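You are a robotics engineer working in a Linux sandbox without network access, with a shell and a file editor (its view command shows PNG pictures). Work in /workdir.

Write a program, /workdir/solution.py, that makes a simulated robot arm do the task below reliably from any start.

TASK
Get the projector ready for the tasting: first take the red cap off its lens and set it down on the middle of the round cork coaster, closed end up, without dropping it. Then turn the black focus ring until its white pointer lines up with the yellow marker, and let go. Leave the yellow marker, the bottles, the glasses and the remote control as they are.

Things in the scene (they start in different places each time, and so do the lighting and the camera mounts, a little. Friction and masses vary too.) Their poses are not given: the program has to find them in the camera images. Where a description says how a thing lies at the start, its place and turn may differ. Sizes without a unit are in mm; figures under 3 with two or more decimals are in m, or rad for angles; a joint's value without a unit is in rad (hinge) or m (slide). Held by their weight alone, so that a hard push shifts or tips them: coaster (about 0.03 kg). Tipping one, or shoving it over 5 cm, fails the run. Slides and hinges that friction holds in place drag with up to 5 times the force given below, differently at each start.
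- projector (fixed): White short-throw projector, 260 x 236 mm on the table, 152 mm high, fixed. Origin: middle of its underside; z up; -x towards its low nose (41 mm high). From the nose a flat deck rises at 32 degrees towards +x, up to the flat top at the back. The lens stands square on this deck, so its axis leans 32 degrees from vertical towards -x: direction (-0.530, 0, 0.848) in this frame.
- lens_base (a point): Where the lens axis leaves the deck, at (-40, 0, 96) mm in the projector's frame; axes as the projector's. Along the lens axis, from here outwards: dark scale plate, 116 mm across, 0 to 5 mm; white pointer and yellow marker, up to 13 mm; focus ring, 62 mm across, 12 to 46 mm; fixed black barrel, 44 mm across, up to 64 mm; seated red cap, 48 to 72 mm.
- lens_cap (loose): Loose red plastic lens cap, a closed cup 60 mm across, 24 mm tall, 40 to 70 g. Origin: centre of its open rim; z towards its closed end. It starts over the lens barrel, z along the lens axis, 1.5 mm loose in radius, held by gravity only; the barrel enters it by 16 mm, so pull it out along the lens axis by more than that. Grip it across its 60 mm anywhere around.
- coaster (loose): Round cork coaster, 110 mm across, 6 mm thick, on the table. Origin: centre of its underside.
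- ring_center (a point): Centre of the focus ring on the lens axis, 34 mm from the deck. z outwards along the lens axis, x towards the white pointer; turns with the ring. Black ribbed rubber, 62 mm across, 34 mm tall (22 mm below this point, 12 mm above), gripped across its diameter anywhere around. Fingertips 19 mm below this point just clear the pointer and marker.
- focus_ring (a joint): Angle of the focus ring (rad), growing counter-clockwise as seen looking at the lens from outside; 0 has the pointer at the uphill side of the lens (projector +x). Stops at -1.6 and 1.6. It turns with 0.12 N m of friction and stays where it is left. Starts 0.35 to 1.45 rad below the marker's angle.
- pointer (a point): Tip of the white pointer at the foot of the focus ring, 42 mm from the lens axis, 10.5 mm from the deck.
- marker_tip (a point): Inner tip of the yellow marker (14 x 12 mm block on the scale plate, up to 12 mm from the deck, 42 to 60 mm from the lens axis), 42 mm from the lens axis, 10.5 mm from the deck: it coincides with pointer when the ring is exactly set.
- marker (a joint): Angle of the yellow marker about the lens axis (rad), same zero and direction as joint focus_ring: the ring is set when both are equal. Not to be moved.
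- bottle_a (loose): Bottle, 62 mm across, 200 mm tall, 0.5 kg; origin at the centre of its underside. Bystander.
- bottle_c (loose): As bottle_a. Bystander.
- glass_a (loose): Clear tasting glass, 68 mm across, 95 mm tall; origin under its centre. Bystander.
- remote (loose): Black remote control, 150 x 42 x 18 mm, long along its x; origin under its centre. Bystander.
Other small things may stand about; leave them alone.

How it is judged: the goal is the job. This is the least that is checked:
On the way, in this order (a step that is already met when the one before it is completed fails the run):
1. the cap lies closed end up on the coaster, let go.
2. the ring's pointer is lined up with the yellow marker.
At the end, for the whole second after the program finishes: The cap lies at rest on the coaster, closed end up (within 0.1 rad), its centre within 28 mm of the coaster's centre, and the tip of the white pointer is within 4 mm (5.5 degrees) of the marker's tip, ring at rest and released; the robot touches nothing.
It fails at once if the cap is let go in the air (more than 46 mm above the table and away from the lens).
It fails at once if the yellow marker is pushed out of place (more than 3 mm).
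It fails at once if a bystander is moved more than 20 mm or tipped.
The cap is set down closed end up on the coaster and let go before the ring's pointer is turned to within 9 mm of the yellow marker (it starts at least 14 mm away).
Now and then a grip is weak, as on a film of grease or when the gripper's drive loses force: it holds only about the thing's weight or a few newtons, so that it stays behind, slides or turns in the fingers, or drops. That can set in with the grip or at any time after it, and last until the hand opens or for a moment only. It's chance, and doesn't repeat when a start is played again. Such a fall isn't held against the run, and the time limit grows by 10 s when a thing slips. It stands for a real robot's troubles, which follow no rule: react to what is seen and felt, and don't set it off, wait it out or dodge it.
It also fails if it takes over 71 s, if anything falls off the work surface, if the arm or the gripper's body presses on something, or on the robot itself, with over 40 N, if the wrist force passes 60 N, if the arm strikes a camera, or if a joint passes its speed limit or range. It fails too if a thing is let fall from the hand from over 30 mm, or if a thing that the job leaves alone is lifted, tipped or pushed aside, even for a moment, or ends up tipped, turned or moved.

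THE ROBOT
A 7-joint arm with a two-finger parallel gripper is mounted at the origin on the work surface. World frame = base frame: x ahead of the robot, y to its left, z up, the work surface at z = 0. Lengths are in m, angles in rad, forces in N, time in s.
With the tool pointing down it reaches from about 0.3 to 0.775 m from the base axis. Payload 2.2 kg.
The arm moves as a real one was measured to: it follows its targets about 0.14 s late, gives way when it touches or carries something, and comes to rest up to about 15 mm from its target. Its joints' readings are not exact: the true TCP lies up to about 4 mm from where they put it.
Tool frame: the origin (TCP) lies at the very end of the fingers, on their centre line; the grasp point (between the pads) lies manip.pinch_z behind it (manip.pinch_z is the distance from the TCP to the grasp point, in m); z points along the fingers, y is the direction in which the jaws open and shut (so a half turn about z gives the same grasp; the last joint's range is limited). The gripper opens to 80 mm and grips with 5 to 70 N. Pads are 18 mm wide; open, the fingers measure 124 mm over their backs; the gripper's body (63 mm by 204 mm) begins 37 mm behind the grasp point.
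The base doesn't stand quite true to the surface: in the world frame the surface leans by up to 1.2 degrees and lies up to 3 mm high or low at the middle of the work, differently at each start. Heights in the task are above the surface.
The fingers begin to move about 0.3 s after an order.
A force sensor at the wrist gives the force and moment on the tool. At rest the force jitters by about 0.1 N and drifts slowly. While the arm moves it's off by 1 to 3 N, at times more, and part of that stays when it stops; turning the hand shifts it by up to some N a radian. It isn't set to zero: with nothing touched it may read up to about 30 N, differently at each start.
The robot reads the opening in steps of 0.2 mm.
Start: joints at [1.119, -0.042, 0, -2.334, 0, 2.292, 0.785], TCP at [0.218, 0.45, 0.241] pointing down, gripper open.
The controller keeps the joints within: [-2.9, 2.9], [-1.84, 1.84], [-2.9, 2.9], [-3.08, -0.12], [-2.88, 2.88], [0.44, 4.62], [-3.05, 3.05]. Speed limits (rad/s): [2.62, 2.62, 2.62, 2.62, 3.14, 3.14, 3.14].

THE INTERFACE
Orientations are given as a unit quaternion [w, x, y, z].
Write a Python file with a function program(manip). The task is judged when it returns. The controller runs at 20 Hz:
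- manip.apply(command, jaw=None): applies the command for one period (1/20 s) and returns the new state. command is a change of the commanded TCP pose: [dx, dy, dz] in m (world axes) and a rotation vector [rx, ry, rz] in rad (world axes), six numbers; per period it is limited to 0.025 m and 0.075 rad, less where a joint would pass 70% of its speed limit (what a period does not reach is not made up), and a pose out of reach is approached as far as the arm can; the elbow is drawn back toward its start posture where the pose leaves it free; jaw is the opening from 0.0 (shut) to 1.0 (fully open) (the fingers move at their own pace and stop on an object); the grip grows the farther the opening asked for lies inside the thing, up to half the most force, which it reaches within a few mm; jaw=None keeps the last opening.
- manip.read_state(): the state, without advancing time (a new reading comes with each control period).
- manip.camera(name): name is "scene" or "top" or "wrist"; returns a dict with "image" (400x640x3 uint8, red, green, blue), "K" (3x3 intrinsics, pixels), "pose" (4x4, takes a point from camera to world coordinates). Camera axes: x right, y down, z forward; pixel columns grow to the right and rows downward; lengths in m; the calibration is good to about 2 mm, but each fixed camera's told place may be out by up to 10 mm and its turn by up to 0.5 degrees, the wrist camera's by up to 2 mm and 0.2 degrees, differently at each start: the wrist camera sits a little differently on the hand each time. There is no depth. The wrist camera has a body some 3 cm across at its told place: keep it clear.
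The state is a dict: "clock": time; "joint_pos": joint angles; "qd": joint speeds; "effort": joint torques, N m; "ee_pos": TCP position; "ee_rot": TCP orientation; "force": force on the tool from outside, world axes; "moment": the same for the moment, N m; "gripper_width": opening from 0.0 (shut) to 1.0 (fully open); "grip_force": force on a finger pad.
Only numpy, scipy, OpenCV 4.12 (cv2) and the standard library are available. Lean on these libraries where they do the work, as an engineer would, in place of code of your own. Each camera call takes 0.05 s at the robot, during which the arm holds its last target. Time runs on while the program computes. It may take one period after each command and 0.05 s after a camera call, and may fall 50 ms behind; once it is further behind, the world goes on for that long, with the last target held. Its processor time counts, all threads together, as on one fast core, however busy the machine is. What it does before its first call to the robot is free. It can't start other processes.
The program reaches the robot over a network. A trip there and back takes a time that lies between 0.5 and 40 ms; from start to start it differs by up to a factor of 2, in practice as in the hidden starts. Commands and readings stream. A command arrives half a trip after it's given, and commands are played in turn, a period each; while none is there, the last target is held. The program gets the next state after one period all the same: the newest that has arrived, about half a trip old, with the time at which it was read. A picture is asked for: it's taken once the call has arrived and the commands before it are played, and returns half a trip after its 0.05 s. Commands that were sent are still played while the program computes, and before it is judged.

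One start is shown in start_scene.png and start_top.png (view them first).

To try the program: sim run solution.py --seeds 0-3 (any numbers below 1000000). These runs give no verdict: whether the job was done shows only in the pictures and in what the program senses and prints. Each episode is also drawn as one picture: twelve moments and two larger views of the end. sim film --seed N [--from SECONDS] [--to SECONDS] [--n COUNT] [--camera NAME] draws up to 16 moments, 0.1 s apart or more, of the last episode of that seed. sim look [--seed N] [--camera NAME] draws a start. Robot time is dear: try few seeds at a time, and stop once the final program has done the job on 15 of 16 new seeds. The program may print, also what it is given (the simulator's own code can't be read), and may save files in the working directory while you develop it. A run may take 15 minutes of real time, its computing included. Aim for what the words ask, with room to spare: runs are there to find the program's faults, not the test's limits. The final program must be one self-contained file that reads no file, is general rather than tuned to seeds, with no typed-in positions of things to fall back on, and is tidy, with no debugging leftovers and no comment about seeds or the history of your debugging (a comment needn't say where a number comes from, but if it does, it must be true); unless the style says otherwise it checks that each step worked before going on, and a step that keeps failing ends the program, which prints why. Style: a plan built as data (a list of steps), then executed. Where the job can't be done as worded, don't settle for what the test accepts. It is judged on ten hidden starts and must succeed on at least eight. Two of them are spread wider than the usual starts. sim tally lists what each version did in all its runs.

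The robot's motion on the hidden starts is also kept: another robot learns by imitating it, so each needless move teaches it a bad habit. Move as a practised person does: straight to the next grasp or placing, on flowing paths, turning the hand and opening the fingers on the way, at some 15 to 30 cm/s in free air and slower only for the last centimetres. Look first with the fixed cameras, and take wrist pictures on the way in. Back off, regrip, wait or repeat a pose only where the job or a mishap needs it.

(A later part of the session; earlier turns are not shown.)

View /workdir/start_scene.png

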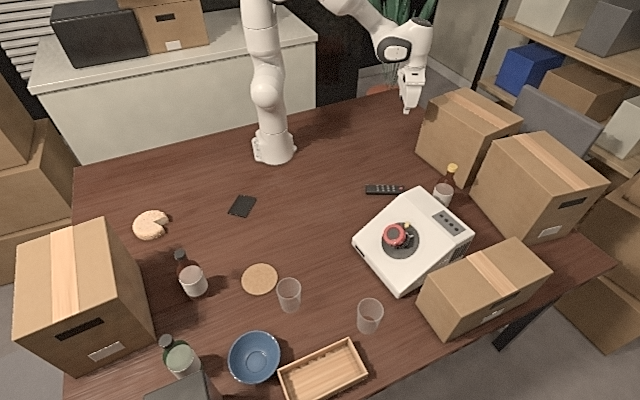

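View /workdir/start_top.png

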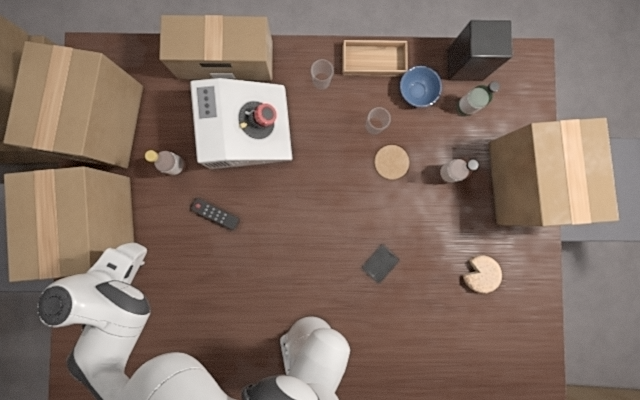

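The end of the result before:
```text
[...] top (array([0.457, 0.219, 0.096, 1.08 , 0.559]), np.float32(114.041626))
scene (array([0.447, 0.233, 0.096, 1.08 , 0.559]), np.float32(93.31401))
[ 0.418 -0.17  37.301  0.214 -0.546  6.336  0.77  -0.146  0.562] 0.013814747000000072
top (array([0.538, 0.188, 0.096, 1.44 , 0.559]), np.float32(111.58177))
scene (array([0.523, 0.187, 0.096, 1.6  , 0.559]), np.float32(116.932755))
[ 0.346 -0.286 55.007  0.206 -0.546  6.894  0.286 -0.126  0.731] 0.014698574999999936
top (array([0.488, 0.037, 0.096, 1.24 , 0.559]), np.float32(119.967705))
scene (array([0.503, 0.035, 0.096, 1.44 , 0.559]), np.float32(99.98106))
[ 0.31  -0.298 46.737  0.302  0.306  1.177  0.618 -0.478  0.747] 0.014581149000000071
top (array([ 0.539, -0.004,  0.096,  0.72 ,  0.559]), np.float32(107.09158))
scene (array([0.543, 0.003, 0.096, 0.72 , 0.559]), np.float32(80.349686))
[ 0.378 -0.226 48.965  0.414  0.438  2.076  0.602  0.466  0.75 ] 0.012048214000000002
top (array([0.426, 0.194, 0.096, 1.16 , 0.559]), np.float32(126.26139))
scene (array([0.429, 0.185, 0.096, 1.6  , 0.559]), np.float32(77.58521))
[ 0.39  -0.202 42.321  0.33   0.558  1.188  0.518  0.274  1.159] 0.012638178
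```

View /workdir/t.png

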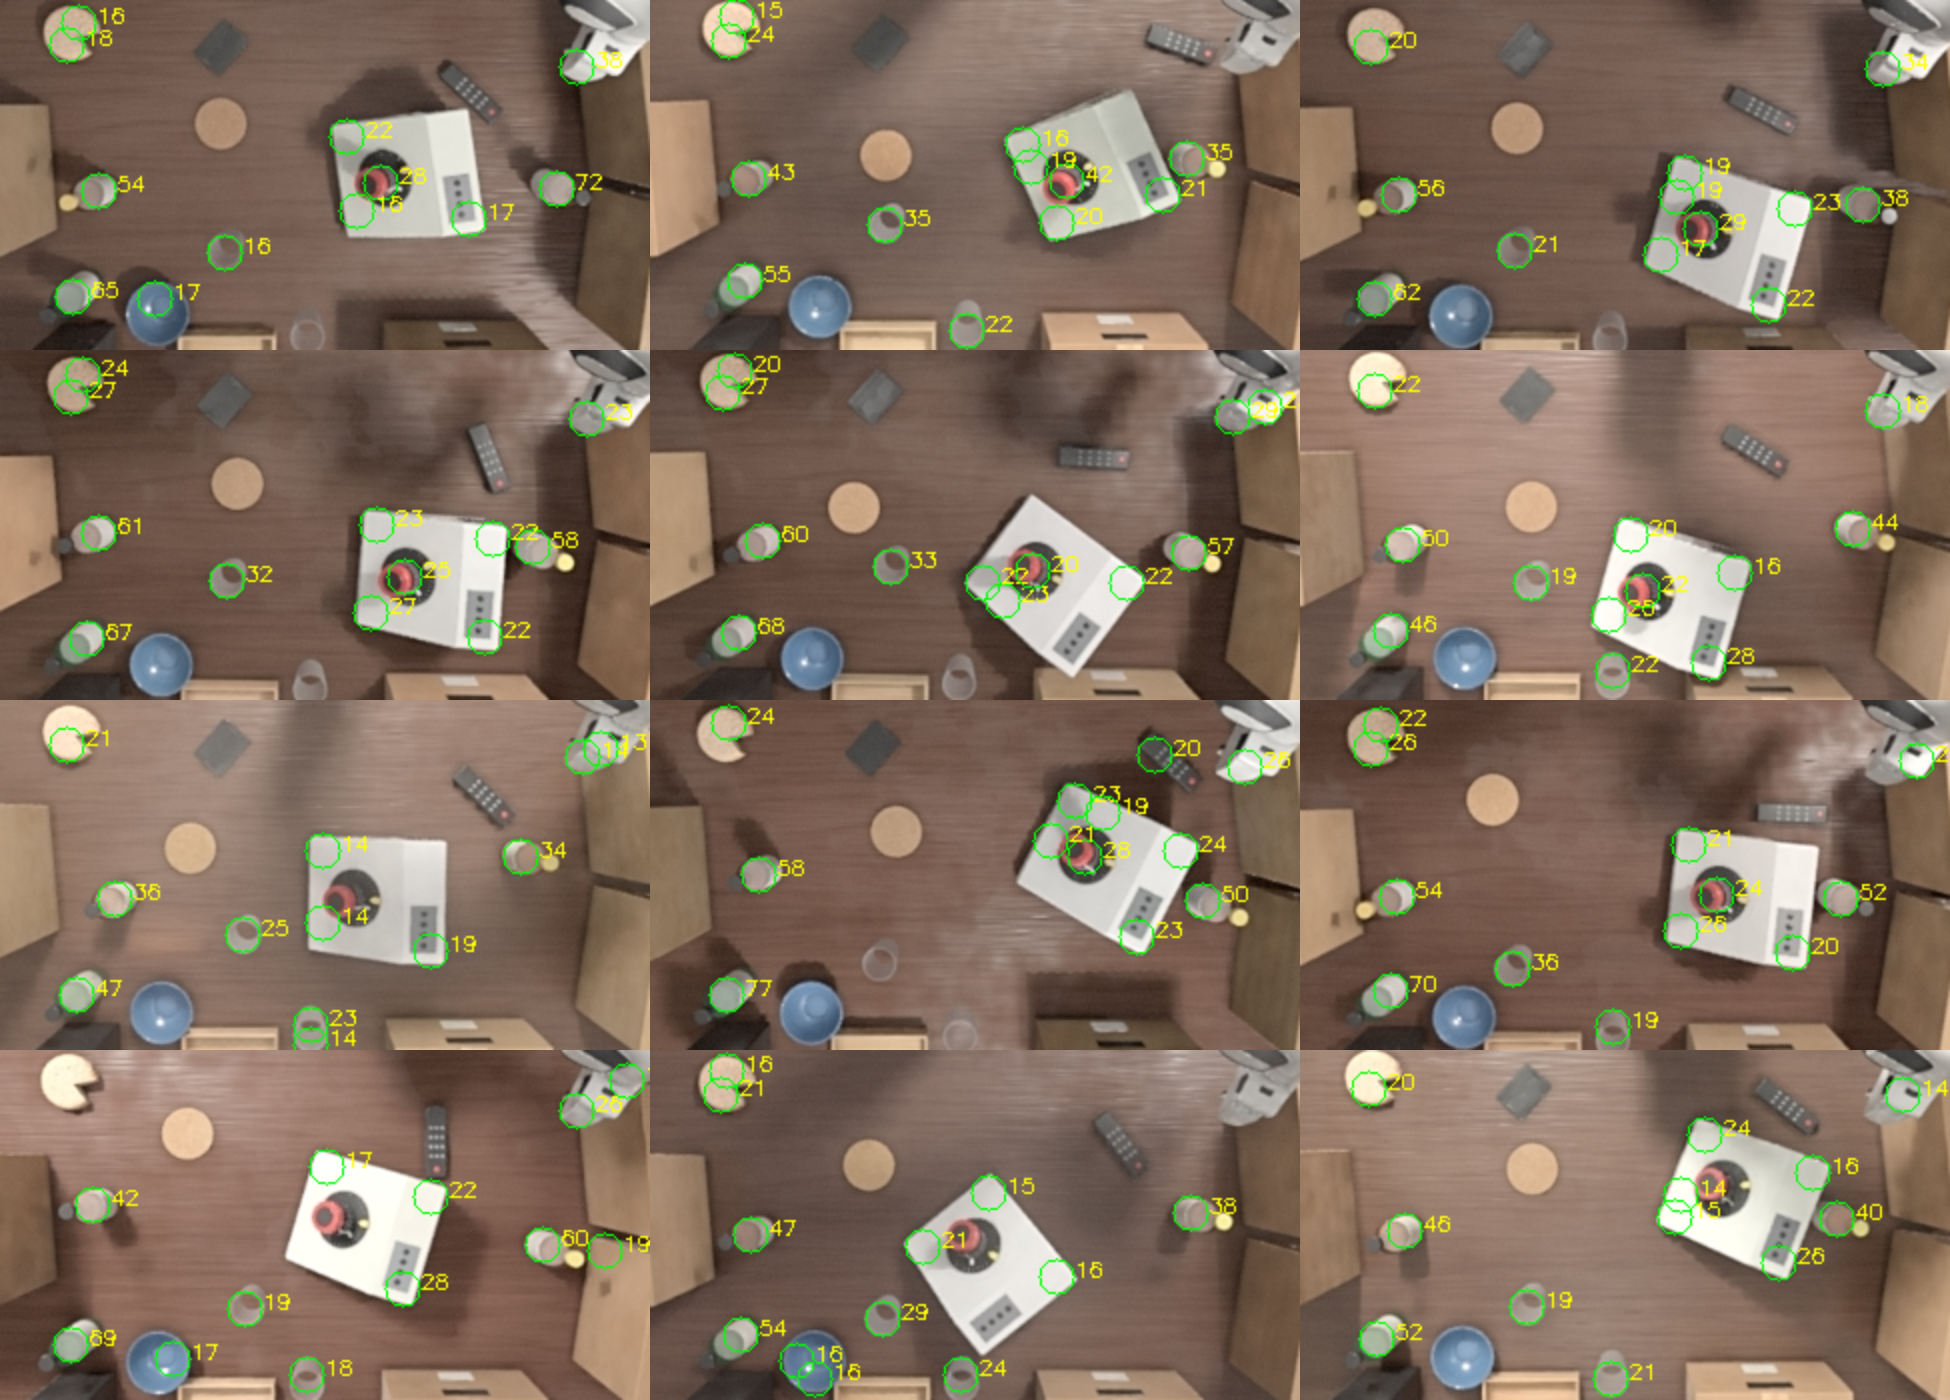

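```bash
cd /workdir; cat > logwrap.txt <<'E'

_program = program
class _Log:
    def __init__(s, m):
        s.m = m; s.pinch_z = m.pinch_z; s.ev = []
    def apply(s, c, jaw=None):
        st = s.m.apply(c, jaw); s.ev.append(('a', np.array(c), jaw, st)); return st
    def read_state(s):
        return s.m.read_state()
    def camera(s, n):
        d = s.m.camera(n); s.ev.append(('c', n, d, s.m.read_state())); return d
def program(manip):
    import pickle, time, traceback
    l = _Log(manip)
    try:
        _program(l)
    except Exception:
        print(traceback.format_exc())
    name = 'data/log_%d.pkl' % (time.time_ns() // 1000 % 10**10)
    pickle.dump(l.ev, open(name, 'wb')); print(name)
E
cat > run.sh <<'E'
#!/bin/bash
# usage: run.sh file seeds
cat $1 logwrap.txt > dev.py
sim run dev.py --seeds $2 | tee last.txt
awk '/^seed/{s=$2; sub(":","",s)} /data\/log_/{print "mv "$1" data/s"s".pkl"}' last.txt | bash
E
chmod +x run.sh
cp vis.py e1.py; cat >> e1.py <<'E'
def program(m):
    v=View(m.camera('top'));x,_=rough_lens(v,red_blobs(v)[0])
    L=lens_axes(x[3]);ax=L[:,2];Rg=L@np.diag([1,-1,-1])
    s=m.read_state();p0=s['ee_pos'];R0=Rotation.from_quat(s['ee_rot'],scalar_first=True).as_matrix()
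    def go(P,R0,R1,N,pics=()):
        rv=Rotation.from_matrix(R1@R0.T).as_rotvec();last=P[0];lu=0
        for k in range(1,N+1):
            t=k/N;u=t*t*(3-2*t);Q=np.array(P)
            while len(Q)>1:Q=Q[:-1]*(1-u)+Q[1:]*u
            m.apply(np.r_[Q[0]-last,rv*(u-lu)]);last=Q[0];lu=u
            if k in pics:m.camera('wrist')
    g=x[:3]+.16*ax
    go([p0,(p0+g)/2+UP*.1,g],R0,Rg,50,(30,38,45))
    for k in range(15):m.apply(np.zeros(6))
    m.camera('wrist')
    g2=x[:3]+.10*ax
    go([g,g2],Rg,Rg,20,(10,))
    for k in range(15):m.apply(np.zeros(6))
    m.camera('wrist')
    for a in range(3):
        for k in range(20):m.apply(np.r_[np.eye(3)[a]*.0005,0,0,0])
        for k in range(20):m.apply(np.r_[np.eye(3)[a]*-.0005,0,0,0])
    go([g2,g2],Rg,turn(ax,-.7)@Rg,20)
    for k in range(10):m.apply(np.zeros(6))
    m.camera('wrist')
    for k in range(20):m.apply(np.zeros(6),.6)
    m.camera('wrist')
E
./run.sh e1.py 0-1
cat > an.py <<'E'
import pickle,sys,numpy as np,cv2
from scipy.spatial.transform import Rotation as Ro
np.set_printoptions(precision=1,suppress=True,linewidth=200)
ev=pickle.load(open(f'data/s{sys.argv[1]}.pkl','rb'))
s=ev[0][3];p=s['ee_pos'].copy();R=Ro.from_quat(s['ee_rot'],scalar_first=True)
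ims=[];k=0
for e in ev:
    s=e[3]
    if e[0]=='c':
        print('cam',e[1],round(s['clock'],3));
        if e[1]=='wrist':ims.append(e[2]['image'][...,::-1])
        continue
    p=p+e[1][:3];R=Ro.from_rotvec(e[1][3:])*R;k+=1
    if k%int(sys.argv[2])==0:print('%.2f'%s['clock'],e[1][:3]*1e3,s['ee_pos']*1e3,(p-s['ee_pos'])*1e3,np.degrees((R*Ro.from_quat(s['ee_rot'],scalar_first=True).inv()).as_rotvec()),s['force'],'%.1f %.1f'%(s['gripper_width']*80,s['grip_force']))
while len(ims)%3:ims.append(ims[0]*0)
cv2.imwrite('w.png',np.vstack([np.hstack(ims[i:i+3]) for i in range(0,len(ims),3)]))
E
python3 an.py 0 2
```

View /workdir/w.png

```text
seed 0: ran (15.28 s)
  peaks (forces smoothed over 0.04 s; joint_speed as a share of its limit): {'wrist_N': 1.53, 'joint_speed': 0.44}
  printed:
    data/log_7394956074.pkl
seed 1: ran (15.27 s)
  peaks (forces smoothed over 0.04 s; joint_speed as a share of its limit): {'wrist_N': 1.42, 'joint_speed': 0.47}
  printed:
    data/log_7394655917.pkl
seed 0 drawn, picture: /workdir/pics/film_14_0.png
seed 1 drawn, picture: /workdir/pics/film_14_1.png
2 run
cam top 0.05
0.15 [ 1.3 -1.3  0.7] [218.2 449.6 240.9] [ 1.7 -1.7  0.9] [ 0.1 -0.   0.1] [  4.7   9.1 -15.3] 80.0 0.0
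0.25 [ 2.9 -2.9  1.4] [218.6 449.3 240.9] [ 6.3 -6.5  3.4] [ 0.6 -0.2  0.4] [  4.3   9.3 -15.3] 80.0 0.0
0.35 [ 4.4 -4.3  2.1] [221.8 447.8 240.9] [ 11.2 -12.9   7.3] [ 1.2 -0.4  0.8] [  3.9  10.2 -14.9] 80.0 0.0
0.45 [ 5.7 -5.7  2.5] [229.5 443.5 241.4] [ 14.2 -19.3  11.7] [ 2.  -0.6  1. ] [  4.1   9.9 -15.2] 80.0 0.0
0.55 [ 6.9 -6.8  2.8] [241.7 435.7 243.7] [ 15.2 -24.6  14.9] [ 2.6 -0.7  1.2] [  4.   10.2 -16.4] 80.0 0.0
0.65 [ 7.9 -7.9  2.9] [257.  424.1 248.3] [ 15.2 -28.2  16.1] [ 3.1 -0.8  1.3] [  4.   10.7 -15.5] 80.0 0.0
0.75 [ 8.8 -8.7  2.8] [274.2 409.1 254.5] [ 15.2 -30.3  15.6] [ 3.5 -0.7  1.4] [  3.1   9.  -14.8] 80.0 0.0
0.85 [ 9.6 -9.5  2.5] [292.6 391.4 261.5] [ 15.6 -31.2  13.9] [ 3.8 -0.5  1.5] [  4.5   8.7 -15. ] 80.0 0.0
0.95 [ 10.2 -10.1   2.1] [311.5 371.8 268.1] [ 16.7 -31.5  11.8] [ 4.  -0.6  1.6] [  3.9   8.8 -15.7] 80.0 0.0
1.05 [ 10.6 -10.6   1.6] [331.1 350.8 273.7] [ 18.2 -31.4   9.6] [ 4.  -0.7  1.7] [  4.3   9.6 -14.7] 80.0 0.0
1.15 [ 11.  -10.9   1. ] [351.4 328.7 278.1] [ 19.7 -30.9   7.4] [ 4.  -0.8  1.7] [  4.8   9.5 -14.9] 80.0 0.0
1.25 [ 11.1 -11.1   0.3] [372.1 305.9 281.1] [ 21.2 -30.1   5.3] [ 4.  -1.   1.8] [  4.1   9.4 -14.8] 80.0 0.0
1.35 [ 11.2 -11.1  -0.5] [392.9 282.7 282.5] [ 22.7 -29.1   3.3] [ 3.8 -1.1  1.8] [  4.2  10.2 -15.8] 80.0 0.0
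1.45 [ 11.1 -11.   -1.2] [412.  258.9 282.7] [ 25.8 -27.3   1.2] [ 3.5 -1.2  1.7] [  4.7   8.4 -14.8] 80.0 0.0
1.55 [ 10.8 -10.7  -1.8] [428.6 235.  282.4] [ 30.9 -25.   -1.8] [ 2.9 -1.3  1.6] [  4.2   9.7 -14.6] 80.0 0.0
cam wrist 1.608
1.71 [ 10.4 -10.3  -2.4] [451.6 203.1 281.2] [ 29.  -14.   -5.2] [ 1.7 -0.9  1.5] [  4.7   8.9 -14.9] 80.0 0.0
1.81 [ 9.9 -9.8 -2.8] [465.5 189.5 279.6] [ 35.2 -20.3  -9. ] [ 1.4 -0.6  1.7] [  3.6  10.  -15. ] 80.0 0.0
1.91 [ 9.2 -9.1 -3.2] [481.8 173.4 275.6] [ 37.6 -22.8 -11.2] [ 1.1 -0.4  1.7] [  4.4   9.2 -14.4] 80.0 0.0
2.01 [ 8.4 -8.3 -3.3] [499.5 154.9 269.9] [ 37.1 -21.3 -12.1] [ 1.  -0.3  1.7] [  4.7   8.6 -14.7] 80.0 0.0
cam wrist 2.058
2.16 [ 7.4 -7.4 -3.3] [523.6 129.8 260.4] [ 28.3 -11.5  -9.1] [ 1.1 -0.1  1.6] [  4.    8.9 -15.2] 80.0 0.0
2.26 [ 6.3 -6.3 -3. ] [536.8 118.2 254.7] [ 28.4 -13.   -9.6] [ 1.4 -0.2  1.6] [  4.7   9.6 -14.2] 80.0 0.0
2.36 [ 5.1 -5.  -2.6] [549.6 106.3 249.1] [ 26.3 -11.7  -9.4] [ 1.5 -0.2  1.5] [  4.1   9.2 -14.9] 80.0 0.0
cam wrist 2.467
2.52 [ 3.7 -3.6 -2. ] [567.   89.  239.8] [16.9 -2.5 -4.4] [ 1.4 -0.2  1.1] [  4.4   8.1 -15.2] 80.0 0.0
2.62 [ 2.1 -2.1 -1.2] [574.3  82.7 234.8] [14.6 -1.1 -2.1] [ 1.6 -0.3  1. ] [  4.5   8.7 -15.1] 80.0 0.0
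2.72 [ 0.4 -0.4 -0.2] [579.9  79.  231.2] [10.8  0.8  0.5] [ 1.5 -0.3  0.8] [  4.7   9.4 -15.4] 80.0 0.0
2.82 [0. 0. 0.] [583.7  77.  228.8] [7.  2.9 2.9] [ 1.4 -0.3  0.6] [  4.6   8.9 -15. ] 80.0 0.0
2.92 [0. 0. 0.] [585.6  77.1 228. ] [5.1 2.7 3.7] [ 1.2 -0.3  0.6] [  4.7   9.  -15. ] 80.0 0.0
3.02 [0. 0. 0.] [586.3  78.3 228.1] [4.4 1.5 3.6] [ 0.9 -0.3  0.5] [  4.1   8.7 -14.5] 80.0 0.0
3.12 [0. 0. 0.] [586.8  79.4 228.1] [3.9 0.5 3.6] [ 0.6 -0.3  0.5] [  4.5   9.1 -14.9] 80.0 0.0
3.22 [0. 0. 0.] [587.2  80.1 227.9] [ 3.5 -0.3  3.8] [ 0.4 -0.3  0.4] [  4.3   8.9 -14.6] 80.0 0.0
3.32 [0. 0. 0.] [587.5  80.6 227.7] [ 3.2 -0.7  4. ] [ 0.1 -0.4  0.4] [  4.4   8.8 -14.8] 80.0 0.0
3.42 [0. 0. 0.] [587.7  81.  227.5] [ 3.  -1.1  4.2] [-0.2 -0.4  0.4] [  4.1   9.  -14.6] 80.0 0.0
cam wrist 3.517
3.57 [ 0.   0.2 -0.4] [588.1  81.4 227.3] [ 2.6 -1.3  4. ] [-0.5 -0.5  0.5] [  4.1   8.9 -14.7] 80.0 0.0
3.67 [ 0.1  1.  -1.7] [588.2  81.8 227.1] [2.7 0.  1.5] [-0.7 -0.5  0.5] [  4.1   8.8 -14.8] 80.0 0.0
3.77 [ 0.2  1.6 -2.7] [588.6  83.1 226.8] [ 2.7  1.7 -3.1] [-0.8 -0.4  0.4] [  4.2   8.7 -14.7] 80.0 0.0
3.87 [ 0.3  2.1 -3.3] [589.3  85.6 225.9] [ 2.6  3.1 -8.5] [-0.9 -0.2  0.3] [  4.4   8.8 -14.4] 80.0 0.0
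3.97 [ 0.3  2.3 -3.7] [590.   89.1 222.5] [  2.4   4.2 -12.4] [-0.8 -0.1  0.2] [  4.1   8.8 -14.4] 80.0 0.0
cam wrist 4.067
4.12 [ 0.3  2.4 -3.8] [590.7  95.  212.6] [  2.4   2.9 -10.1] [-0.4 -0.3  0. ] [  4.6   8.7 -14.6] 80.0 0.0
4.22 [ 0.3  2.2 -3.6] [590.9  98.4 205.4] [  2.8   4.1 -10.3] [-0.1 -0.4 -0.1] [  4.5   8.6 -14.3] 80.0 0.0
4.32 [ 0.2  1.9 -3. ] [591.1 101.9 198.3] [ 3.1  4.6 -9.6] [ 0.2 -0.6 -0.2] [  4.3   9.  -14.7] 80.0 0.0
4.42 [ 0.2  1.4 -2.2] [591.2 105.5 191.4] [ 3.4  4.  -7.5] [ 0.4 -0.7 -0.3] [  3.8   9.3 -14.8] 80.0 0.0
4.52 [ 0.1  0.7 -1.1] [591.3 108.7 185.4] [ 3.6  2.5 -4.2] [ 0.6 -0.7 -0.3] [  4.4   9.2 -15.1] 80.0 0.0
4.62 [0. 0. 0.] [591.3 110.9 181.1] [ 3.6  0.5 -0.3] [ 0.6 -0.8 -0.4] [  4.2   9.1 -15. ] 80.0 0.0
4.72 [0. 0. 0.] [591.5 111.9 179.2] [ 3.4 -0.5  1.6] [ 0.6 -0.8 -0.3] [  4.2   9.2 -14.9] 80.0 0.0
4.82 [0. 0. 0.] [591.8 111.9 179.1] [ 3.  -0.5  1.7] [ 0.4 -0.8 -0.2] [  4.3   9.1 -14.8] 80.0 0.0
4.92 [0. 0. 0.] [592.2 111.6 179.2] [ 2.6 -0.2  1.6] [ 0.3 -0.7 -0.1] [  4.3   9.1 -14.6] 80.0 0.0
5.02 [0. 0. 0.] [592.6 111.5 179.3] [ 2.3 -0.1  1.5] [ 0.1 -0.7 -0. ] [  4.3   8.9 -14.8] 80.0 0.0
5.12 [0. 0. 0.] [592.9 111.7 179.5] [ 2.  -0.3  1.3] [-0.1 -0.6  0. ] [  4.    9.  -14.8] 80.0 0.0
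5.22 [0. 0. 0.] [593.2 112.  179.6] [ 1.7 -0.6  1.2] [-0.2 -0.6  0.1] [  4.3   8.8 -14.6] 80.0 0.0
5.32 [0. 0. 0.] [593.5 112.4 179.8] [ 1.4 -1.   1. ] [-0.4 -0.5  0.1] [  4.2   9.  -14.8] 80.0 0.0
cam wrist 5.375
5.47 [0.5 0.  0. ] [593.8 112.7 180.1] [ 2.  -1.3  0.7] [-0.5 -0.4  0.2] [  4.2   9.  -14.6] 80.0 0.0
5.58 [0.5 0.  0. ] [594.1 112.8 180.2] [ 2.8 -1.5  0.6] [-0.6 -0.4  0.2] [  4.2   9.  -14.7] 80.0 0.0
5.67 [0.5 0.  0. ] [594.3 113.1 180.4] [ 3.5 -1.7  0.4] [-0.7 -0.3  0.3] [  4.4   9.  -14.6] 80.0 0.0
5.78 [0.5 0.  0. ] [594.6 113.1 180.6] [ 4.3 -1.7  0.2] [-0.8 -0.3  0.3] [  4.3   8.9 -14.6] 80.0 0.0
5.88 [0.5 0.  0. ] [594.7 113.  180.7] [ 5.1 -1.6  0.1] [-0.8 -0.2  0.2] [  4.3   8.9 -14.6] 80.0 0.0
5.97 [0.5 0.  0. ] [594.8 112.7 180.7] [ 6.  -1.4  0.1] [-0.8 -0.1  0.1] [  4.3   9.  -14.6] 80.0 0.0
6.08 [0.5 0.  0. ] [595.  112.6 180.9] [ 6.8 -1.2 -0.1] [-0.8 -0.1  0. ] [  4.2   9.1 -14.7] 80.0 0.0
6.17 [0.5 0.  0. ] [595.5 112.4 181.1] [ 7.3 -1.1 -0.3] [-0.8 -0.  -0.1] [  4.1   9.  -14.6] 80.0 0.0
6.28 [0.5 0.  0. ] [596.3 112.3 181.2] [ 7.5 -1.  -0.4] [-0.8  0.1 -0.2] [  4.1   9.  -14.7] 80.0 0.0
6.38 [0.5 0.  0. ] [597.2 112.3 181.2] [ 7.6 -0.9 -0.4] [-0.8  0.1 -0.3] [  4.4   9.1 -14.8] 80.0 0.0
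6.47 [-0.5 -0.  -0. ] [598.1 112.2 181.1] [ 5.7 -0.8 -0.3] [-0.8  0.2 -0.3] [  4.2   9.2 -14.6] 80.0 0.0
6.58 [-0.5 -0.  -0. ] [598.3 112.2 180.8] [ 4.5 -0.8  0.1] [-0.8  0.2 -0.4] [  4.2   9.  -14.8] 80.0 0.0
6.67 [-0.5 -0.  -0. ] [598.4 112.3 180.7] [ 3.4 -0.9  0.1] [-0.8  0.2 -0.4] [  4.2   9.1 -14.6] 80.0 0.0
6.78 [-0.5 -0.  -0. ] [598.5 112.4 180.9] [ 2.4 -1.1 -0. ] [-0.9  0.3 -0.5] [  4.2   9.  -14.8] 80.0 0.0
6.88 [-0.5 -0.  -0. ] [598.6 112.6 181. ] [ 1.3 -1.2 -0.2] [-0.9  0.3 -0.5] [  4.2   9.1 -14.6] 80.0 0.0
6.97 [-0.5 -0.  -0. ] [598.6 112.7 181.2] [ 0.2 -1.4 -0.4] [-1.   0.3 -0.5] [  4.2   9.1 -14.6] 80.0 0.0
7.08 [-0.5 -0.  -0. ] [598.7 112.9 181.4] [-0.8 -1.5 -0.6] [-1.   0.4 -0.6] [  4.1   9.1 -14.6] 80.0 0.0
7.17 [-0.5 -0.  -0. ] [598.7 113.  181.6] [-1.9 -1.6 -0.8] [-1.1  0.4 -0.6] [  4.1   9.2 -14.7] 80.0 0.0
7.28 [-0.5 -0.  -0. ] [598.6 113.1 181.5] [-2.8 -1.7 -0.7] [-1.1  0.4 -0.6] [  4.2   9.1 -14.8] 80.0 0.0
7.38 [-0.5 -0.  -0. ] [598.2 113.1 181. ] [-3.3 -1.8 -0.2] [-1.1  0.4 -0.6] [  4.4   9.1 -14.7] 80.0 0.0
7.47 [0.  0.5 0. ] [597.6 113.3 180.4] [-2.8 -0.9  0.4] [-1.1  0.4 -0.6] [  4.3   9.1 -14.8] 80.0 0.0
7.58 [0.  0.5 0. ] [597.3 113.8 180.1] [-2.4 -0.4  0.7] [-1.1  0.3 -0.6] [  4.4   9.1 -14.9] 80.0 0.0
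7.67 [0.  0.5 0. ] [597.1 114.7 180. ] [-2.3 -0.3  0.8] [-1.1  0.3 -0.6] [  4.2   9.1 -14.8] 80.0 0.0
7.78 [0.  0.5 0. ] [597.1 115.9 180.2] [-2.3 -0.5  0.7] [-1.1  0.3 -0.6] [  4.4   9.2 -14.8] 80.0 0.0
7.88 [0.  0.5 0. ] [597.1 117.  180.3] [-2.2 -0.6  0.5] [-1.1  0.3 -0.6] [  4.4   9.3 -14.6] 80.0 0.0
7.97 [0.  0.5 0. ] [597.  118.1 180.4] [-2.2 -0.7  0.4] [-1.1  0.3 -0.6] [  4.2   9.  -14.7] 80.0 0.0
8.07 [0.  0.5 0. ] [597.  119.1 180.5] [-2.1 -0.7  0.4] [-1.1  0.3 -0.6] [  4.4   9.2 -14.7] 80.0 0.0
8.18 [0.  0.5 0. ] [596.9 120.  180.5] [-2.1 -0.7  0.3] [-1.1  0.3 -0.6] [  4.2   9.2 -14.6] 80.0 0.0
8.28 [0.  0.5 0. ] [596.9 121.  180.6] [-2.  -0.6  0.2] [-1.1  0.3 -0.6] [  4.4   9.  -14.7] 80.0 0.0
8.38 [0.  0.5 0. ] [596.8 122.  180.7] [-2.  -0.6  0.1] [-1.1  0.3 -0.6] [  4.2   8.8 -14.7] 80.0 0.0
8.47 [-0.  -0.5 -0. ] [596.7 122.8 180.7] [-1.9 -2.4  0.1] [-1.1  0.3 -0.6] [  4.1   9.1 -14.5] 80.0 0.0
8.57 [-0.  -0.5 -0. ] [596.7 122.8 180.7] [-1.9 -3.5  0.1] [-1.1  0.3 -0.6] [  4.3   9.  -14.7] 80.0 0.0
8.68 [-0.  -0.5 -0. ] [596.8 122.  180.7] [-1.9 -3.6  0.1] [-1.1  0.3 -0.6] [  4.3   8.9 -14.8] 80.0 0.0
8.78 [-0.  -0.5 -0. ] [596.9 120.6 180.7] [-2.  -3.2  0.1] [-1.1  0.3 -0.5] [  4.7   9.  -14.7] 80.0 0.0
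8.88 [-0.  -0.5 -0. ] [597.  119.3 180.6] [-2.2 -2.9  0.2] [-1.   0.3 -0.5] [  4.2   9.  -14.9] 80.0 0.0
8.97 [-0.  -0.5 -0. ] [597.1 118.2 180.6] [-2.3 -2.8  0.2] [-1.   0.3 -0.4] [  4.2   8.8 -14.5] 80.0 0.0
9.07 [-0.  -0.5 -0. ] [597.2 117.2 180.6] [-2.3 -2.8  0.2] [-1.   0.3 -0.4] [  4.1   8.9 -14.6] 80.0 0.0
9.18 [-0.  -0.5 -0. ] [597.2 116.3 180.5] [-2.4 -2.9  0.3] [-1.   0.3 -0.3] [  4.2   9.  -14.6] 80.0 0.0
9.28 [-0.  -0.5 -0. ] [597.3 115.3 180.5] [-2.5 -2.9  0.3] [-1.   0.3 -0.3] [  4.2   9.1 -14.4] 80.0 0.0
9.38 [-0.  -0.5 -0. ] [597.4 114.3 180.5] [-2.5 -3.   0.3] [-1.   0.3 -0.2] [  4.3   9.2 -14.6] 80.0 0.0
9.47 [0.  0.  0.5] [597.5 113.4 180.5] [-2.6 -2.   1.3] [-1.   0.3 -0.2] [  4.3   9.  -14.6] 80.0 0.0
9.57 [0.  0.  0.5] [597.5 112.9 180.5] [-2.7 -1.5  2.3] [-0.9  0.4 -0.2] [  4.4   9.  -14.8] 80.0 0.0
9.68 [0.  0.  0.5] [597.5 112.8 180.6] [-2.7 -1.4  3.2] [-0.9  0.4 -0.3] [  4.2   8.9 -14.7] 80.0 0.0
9.78 [0.  0.  0.5] [597.5 112.9 180.7] [-2.6 -1.5  4.2] [-0.9  0.4 -0.3] [  4.2   9.  -14.6] 80.0 0.0
9.88 [0.  0.  0.5] [597.4 113.  180.7] [-2.6 -1.6  5.1] [-0.9  0.4 -0.4] [  4.3   9.1 -14.7] 80.0 0.0
9.97 [0.  0.  0.5] [597.4 113.  180.8] [-2.5 -1.6  6. ] [-0.9  0.4 -0.4] [  4.1   9.  -14.7] 80.0 0.0
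10.07 [0.  0.  0.5] [597.3 113.  180.8] [-2.5 -1.6  7. ] [-0.9  0.4 -0.4] [  4.2   9.  -14.6] 80.0 0.0
10.18 [0.  0.  0.5] [597.3 112.9 180.8] [-2.5 -1.6  8. ] [-0.9  0.4 -0.4] [  4.3   9.1 -14.6] 80.0 0.0
10.28 [0.  0.  0.5] [597.3 112.9 180.9] [-2.4 -1.5  8.9] [-0.9  0.3 -0.4] [  4.3   8.9 -14.6] 80.0 0.0
10.38 [0.  0.  0.5] [597.2 112.9 181. ] [-2.4 -1.5  9.8] [-0.9  0.3 -0.4] [  4.3   9.  -14.7] 80.0 0.0
10.47 [-0.  -0.  -0.5] [597.3 112.9 181.4] [-2.5 -1.5  8.4] [-0.8  0.3 -0.4] [  4.4   9.  -14.5] 80.0 0.0
10.57 [-0.  -0.  -0.5] [597.3 113.  181.6] [-2.5 -1.6  7.2] [-0.9  0.3 -0.4] [  4.1   9.1 -14.7] 80.0 0.0
10.68 [-0.  -0.  -0.5] [597.3 113.  181.7] [-2.5 -1.6  6.1] [-0.9  0.3 -0.4] [  4.3   9.  -14.5] 80.0 0.0
10.78 [-0.  -0.  -0.5] [597.4 113.  181.8] [-2.5 -1.6  5. ] [-0.9  0.3 -0.4] [  4.2   9.1 -14.6] 80.0 0.0
10.88 [-0.  -0.  -0.5] [597.4 113.  181.8] [-2.5 -1.7  4. ] [-0.9  0.3 -0.4] [  4.3   9.1 -14.7] 80.0 0.0
10.97 [-0.  -0.  -0.5] [597.4 113.1 181.9] [-2.5 -1.7  2.9] [-0.9  0.3 -0.4] [  4.3   9.  -14.6] 80.0 0.0
11.07 [-0.  -0.  -0.5] [597.4 113.1 182. ] [-2.6 -1.7  1.9] [-1.   0.3 -0.4] [  4.2   9.1 -14.8] 80.0 0.0
11.18 [-0.  -0.  -0.5] [597.4 113.1 182. ] [-2.6 -1.7  0.8] [-1.   0.3 -0.4] [  4.1   9.  -14.7] 80.0 0.0
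11.28 [-0.  -0.  -0.5] [597.4 113.1 182.1] [-2.6 -1.8 -0.3] [-1.   0.3 -0.4] [  4.2   9.1 -14.7] 80.0 0.0
11.38 [-0.  -0.  -0.5] [597.2 113.1 181.9] [-2.3 -1.8 -1.1] [-1.   0.3 -0.4] [  4.2   8.9 -14.7] 80.0 0.0
11.47 [ 0.  0. -0.] [596.8 113.1 181.5] [-1.9 -1.7 -0.7] [-1.   0.9 -1.3] [  4.3   9.1 -15. ] 80.0 0.0
11.57 [ 0. -0. -0.] [596.5 112.9 181.2] [-1.6 -1.6 -0.4] [-0.8  2.  -3.1] [  4.3   9.1 -14.7] 80.0 0.0
11.68 [0. 0. 0.] [596.4 112.9 181.1] [-1.5 -1.5 -0.3] [-0.7  3.1 -4.9] [  4.3   8.7 -14.4] 80.0 0.0
11.78 [0. 0. 0.] [596.4 112.9 181.1] [-1.5 -1.5 -0.3] [-0.6  3.9 -6.3] [  4.4   8.8 -14.4] 80.0 0.0
11.88 [0. 0. 0.] [596.4 112.9 181.1] [-1.5 -1.6 -0.3] [-0.5  4.5 -7.2] [  4.1   8.6 -14.9] 80.0 0.0
11.97 [0. 0. 0.] [596.4 112.9 181.1] [-1.5 -1.5 -0.3] [-0.5  4.7 -7.5] [  4.9   8.8 -14.8] 80.0 0.0
12.07 [0. 0. 0.] [596.4 112.5 181. ] [-1.6 -1.1 -0.2] [-0.4  4.6 -7.3] [  5.    9.3 -14.8] 80.0 0.0
12.18 [0. 0. 0.] [596.5 111.8 180.8] [-1.7 -0.4  0. ] [-0.4  4.1 -6.5] [  5.    8.9 -15. ] 80.0 0.0
12.28 [0. 0. 0.] [596.5 111.4 180.5] [-1.7  0.   0.3] [-0.4  3.3 -5.1] [  4.7   9.5 -14.8] 80.0 0.0
12.38 [0. 0. 0.] [596.4 111.4 180.3] [-1.6 -0.   0.5] [-0.5  2.  -3.2] [  4.8   9.1 -14.9] 80.0 0.0
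12.47 [0. 0. 0.] [596.4 111.6 180.2] [-1.5 -0.2  0.6] [-0.6  1.1 -1.7] [  4.8   9.2 -14.5] 80.0 0.0
12.57 [0. 0. 0.] [596.4 111.6 180.2] [-1.5 -0.2  0.6] [-0.7  0.7 -1.1] [  5.1   9.2 -14.7] 80.0 0.0
12.68 [0. 0. 0.] [596.4 111.6 180.2] [-1.5 -0.2  0.6] [-0.7  0.5 -0.9] [  5.1   8.9 -14.8] 80.0 0.0
12.78 [0. 0. 0.] [596.4 111.6 180.2] [-1.5 -0.2  0.6] [-0.7  0.5 -0.8] [  5.    9.1 -14.7] 80.0 0.0
12.88 [0. 0. 0.] [596.4 111.6 180.2] [-1.5 -0.2  0.6] [-0.7  0.5 -0.8] [  5.1   9.1 -14.7] 80.0 0.0
cam wrist 12.925
13.03 [0. 0. 0.] [596.4 111.6 180.2] [-1.6 -0.2  0.6] [-0.7  0.4 -0.7] [  5.2   8.9 -14.7] 80.0 0.0
13.12 [0. 0. 0.] [596.4 111.6 180.2] [-1.5 -0.2  0.6] [-0.7  0.4 -0.7] [  5.2   9.  -14.6] 80.0 0.0
13.22 [0. 0. 0.] [596.4 111.6 180.2] [-1.5 -0.2  0.6] [-0.7  0.4 -0.7] [  5.1   8.9 -14.7] 80.0 0.0
13.32 [0. 0. 0.] [596.4 111.6 180.2] [-1.5 -0.2  0.6] [-0.7  0.4 -0.7] [  5.1   8.9 -14.7] 73.9 0.0
13.43 [0. 0. 0.] [596.4 111.6 180.2] [-1.5 -0.2  0.6] [-0.7  0.4 -0.7] [  5.1   9.  -14.6] 64.4 0.0
13.53 [0. 0. 0.] [596.4 111.6 180.2] [-1.5 -0.2  0.6] [-0.7  0.4 -0.7] [  5.1   9.  -14.7] 54.6 0.0
13.62 [0. 0. 0.] [596.4 111.6 180.2] [-1.5 -0.2  0.6] [-0.7  0.4 -0.7] [  5.1   9.  -14.7] 48.8 0.0
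13.72 [0. 0. 0.] [596.4 111.6 180.2] [-1.5 -0.2  0.6] [-0.7  0.4 -0.7] [  5.    8.9 -14.7] 48.1 0.0
13.82 [0. 0. 0.] [596.4 111.6 180.2] [-1.6 -0.2  0.6] [-0.7  0.4 -0.6] [  5.1   9.  -14.7] 47.9 0.0
13.93 [0. 0. 0.] [596.4 111.7 180.2] [-1.5 -0.3  0.6] [-0.7  0.4 -0.6] [  5.1   8.9 -14.6] 47.9 0.0
cam wrist 13.983
```

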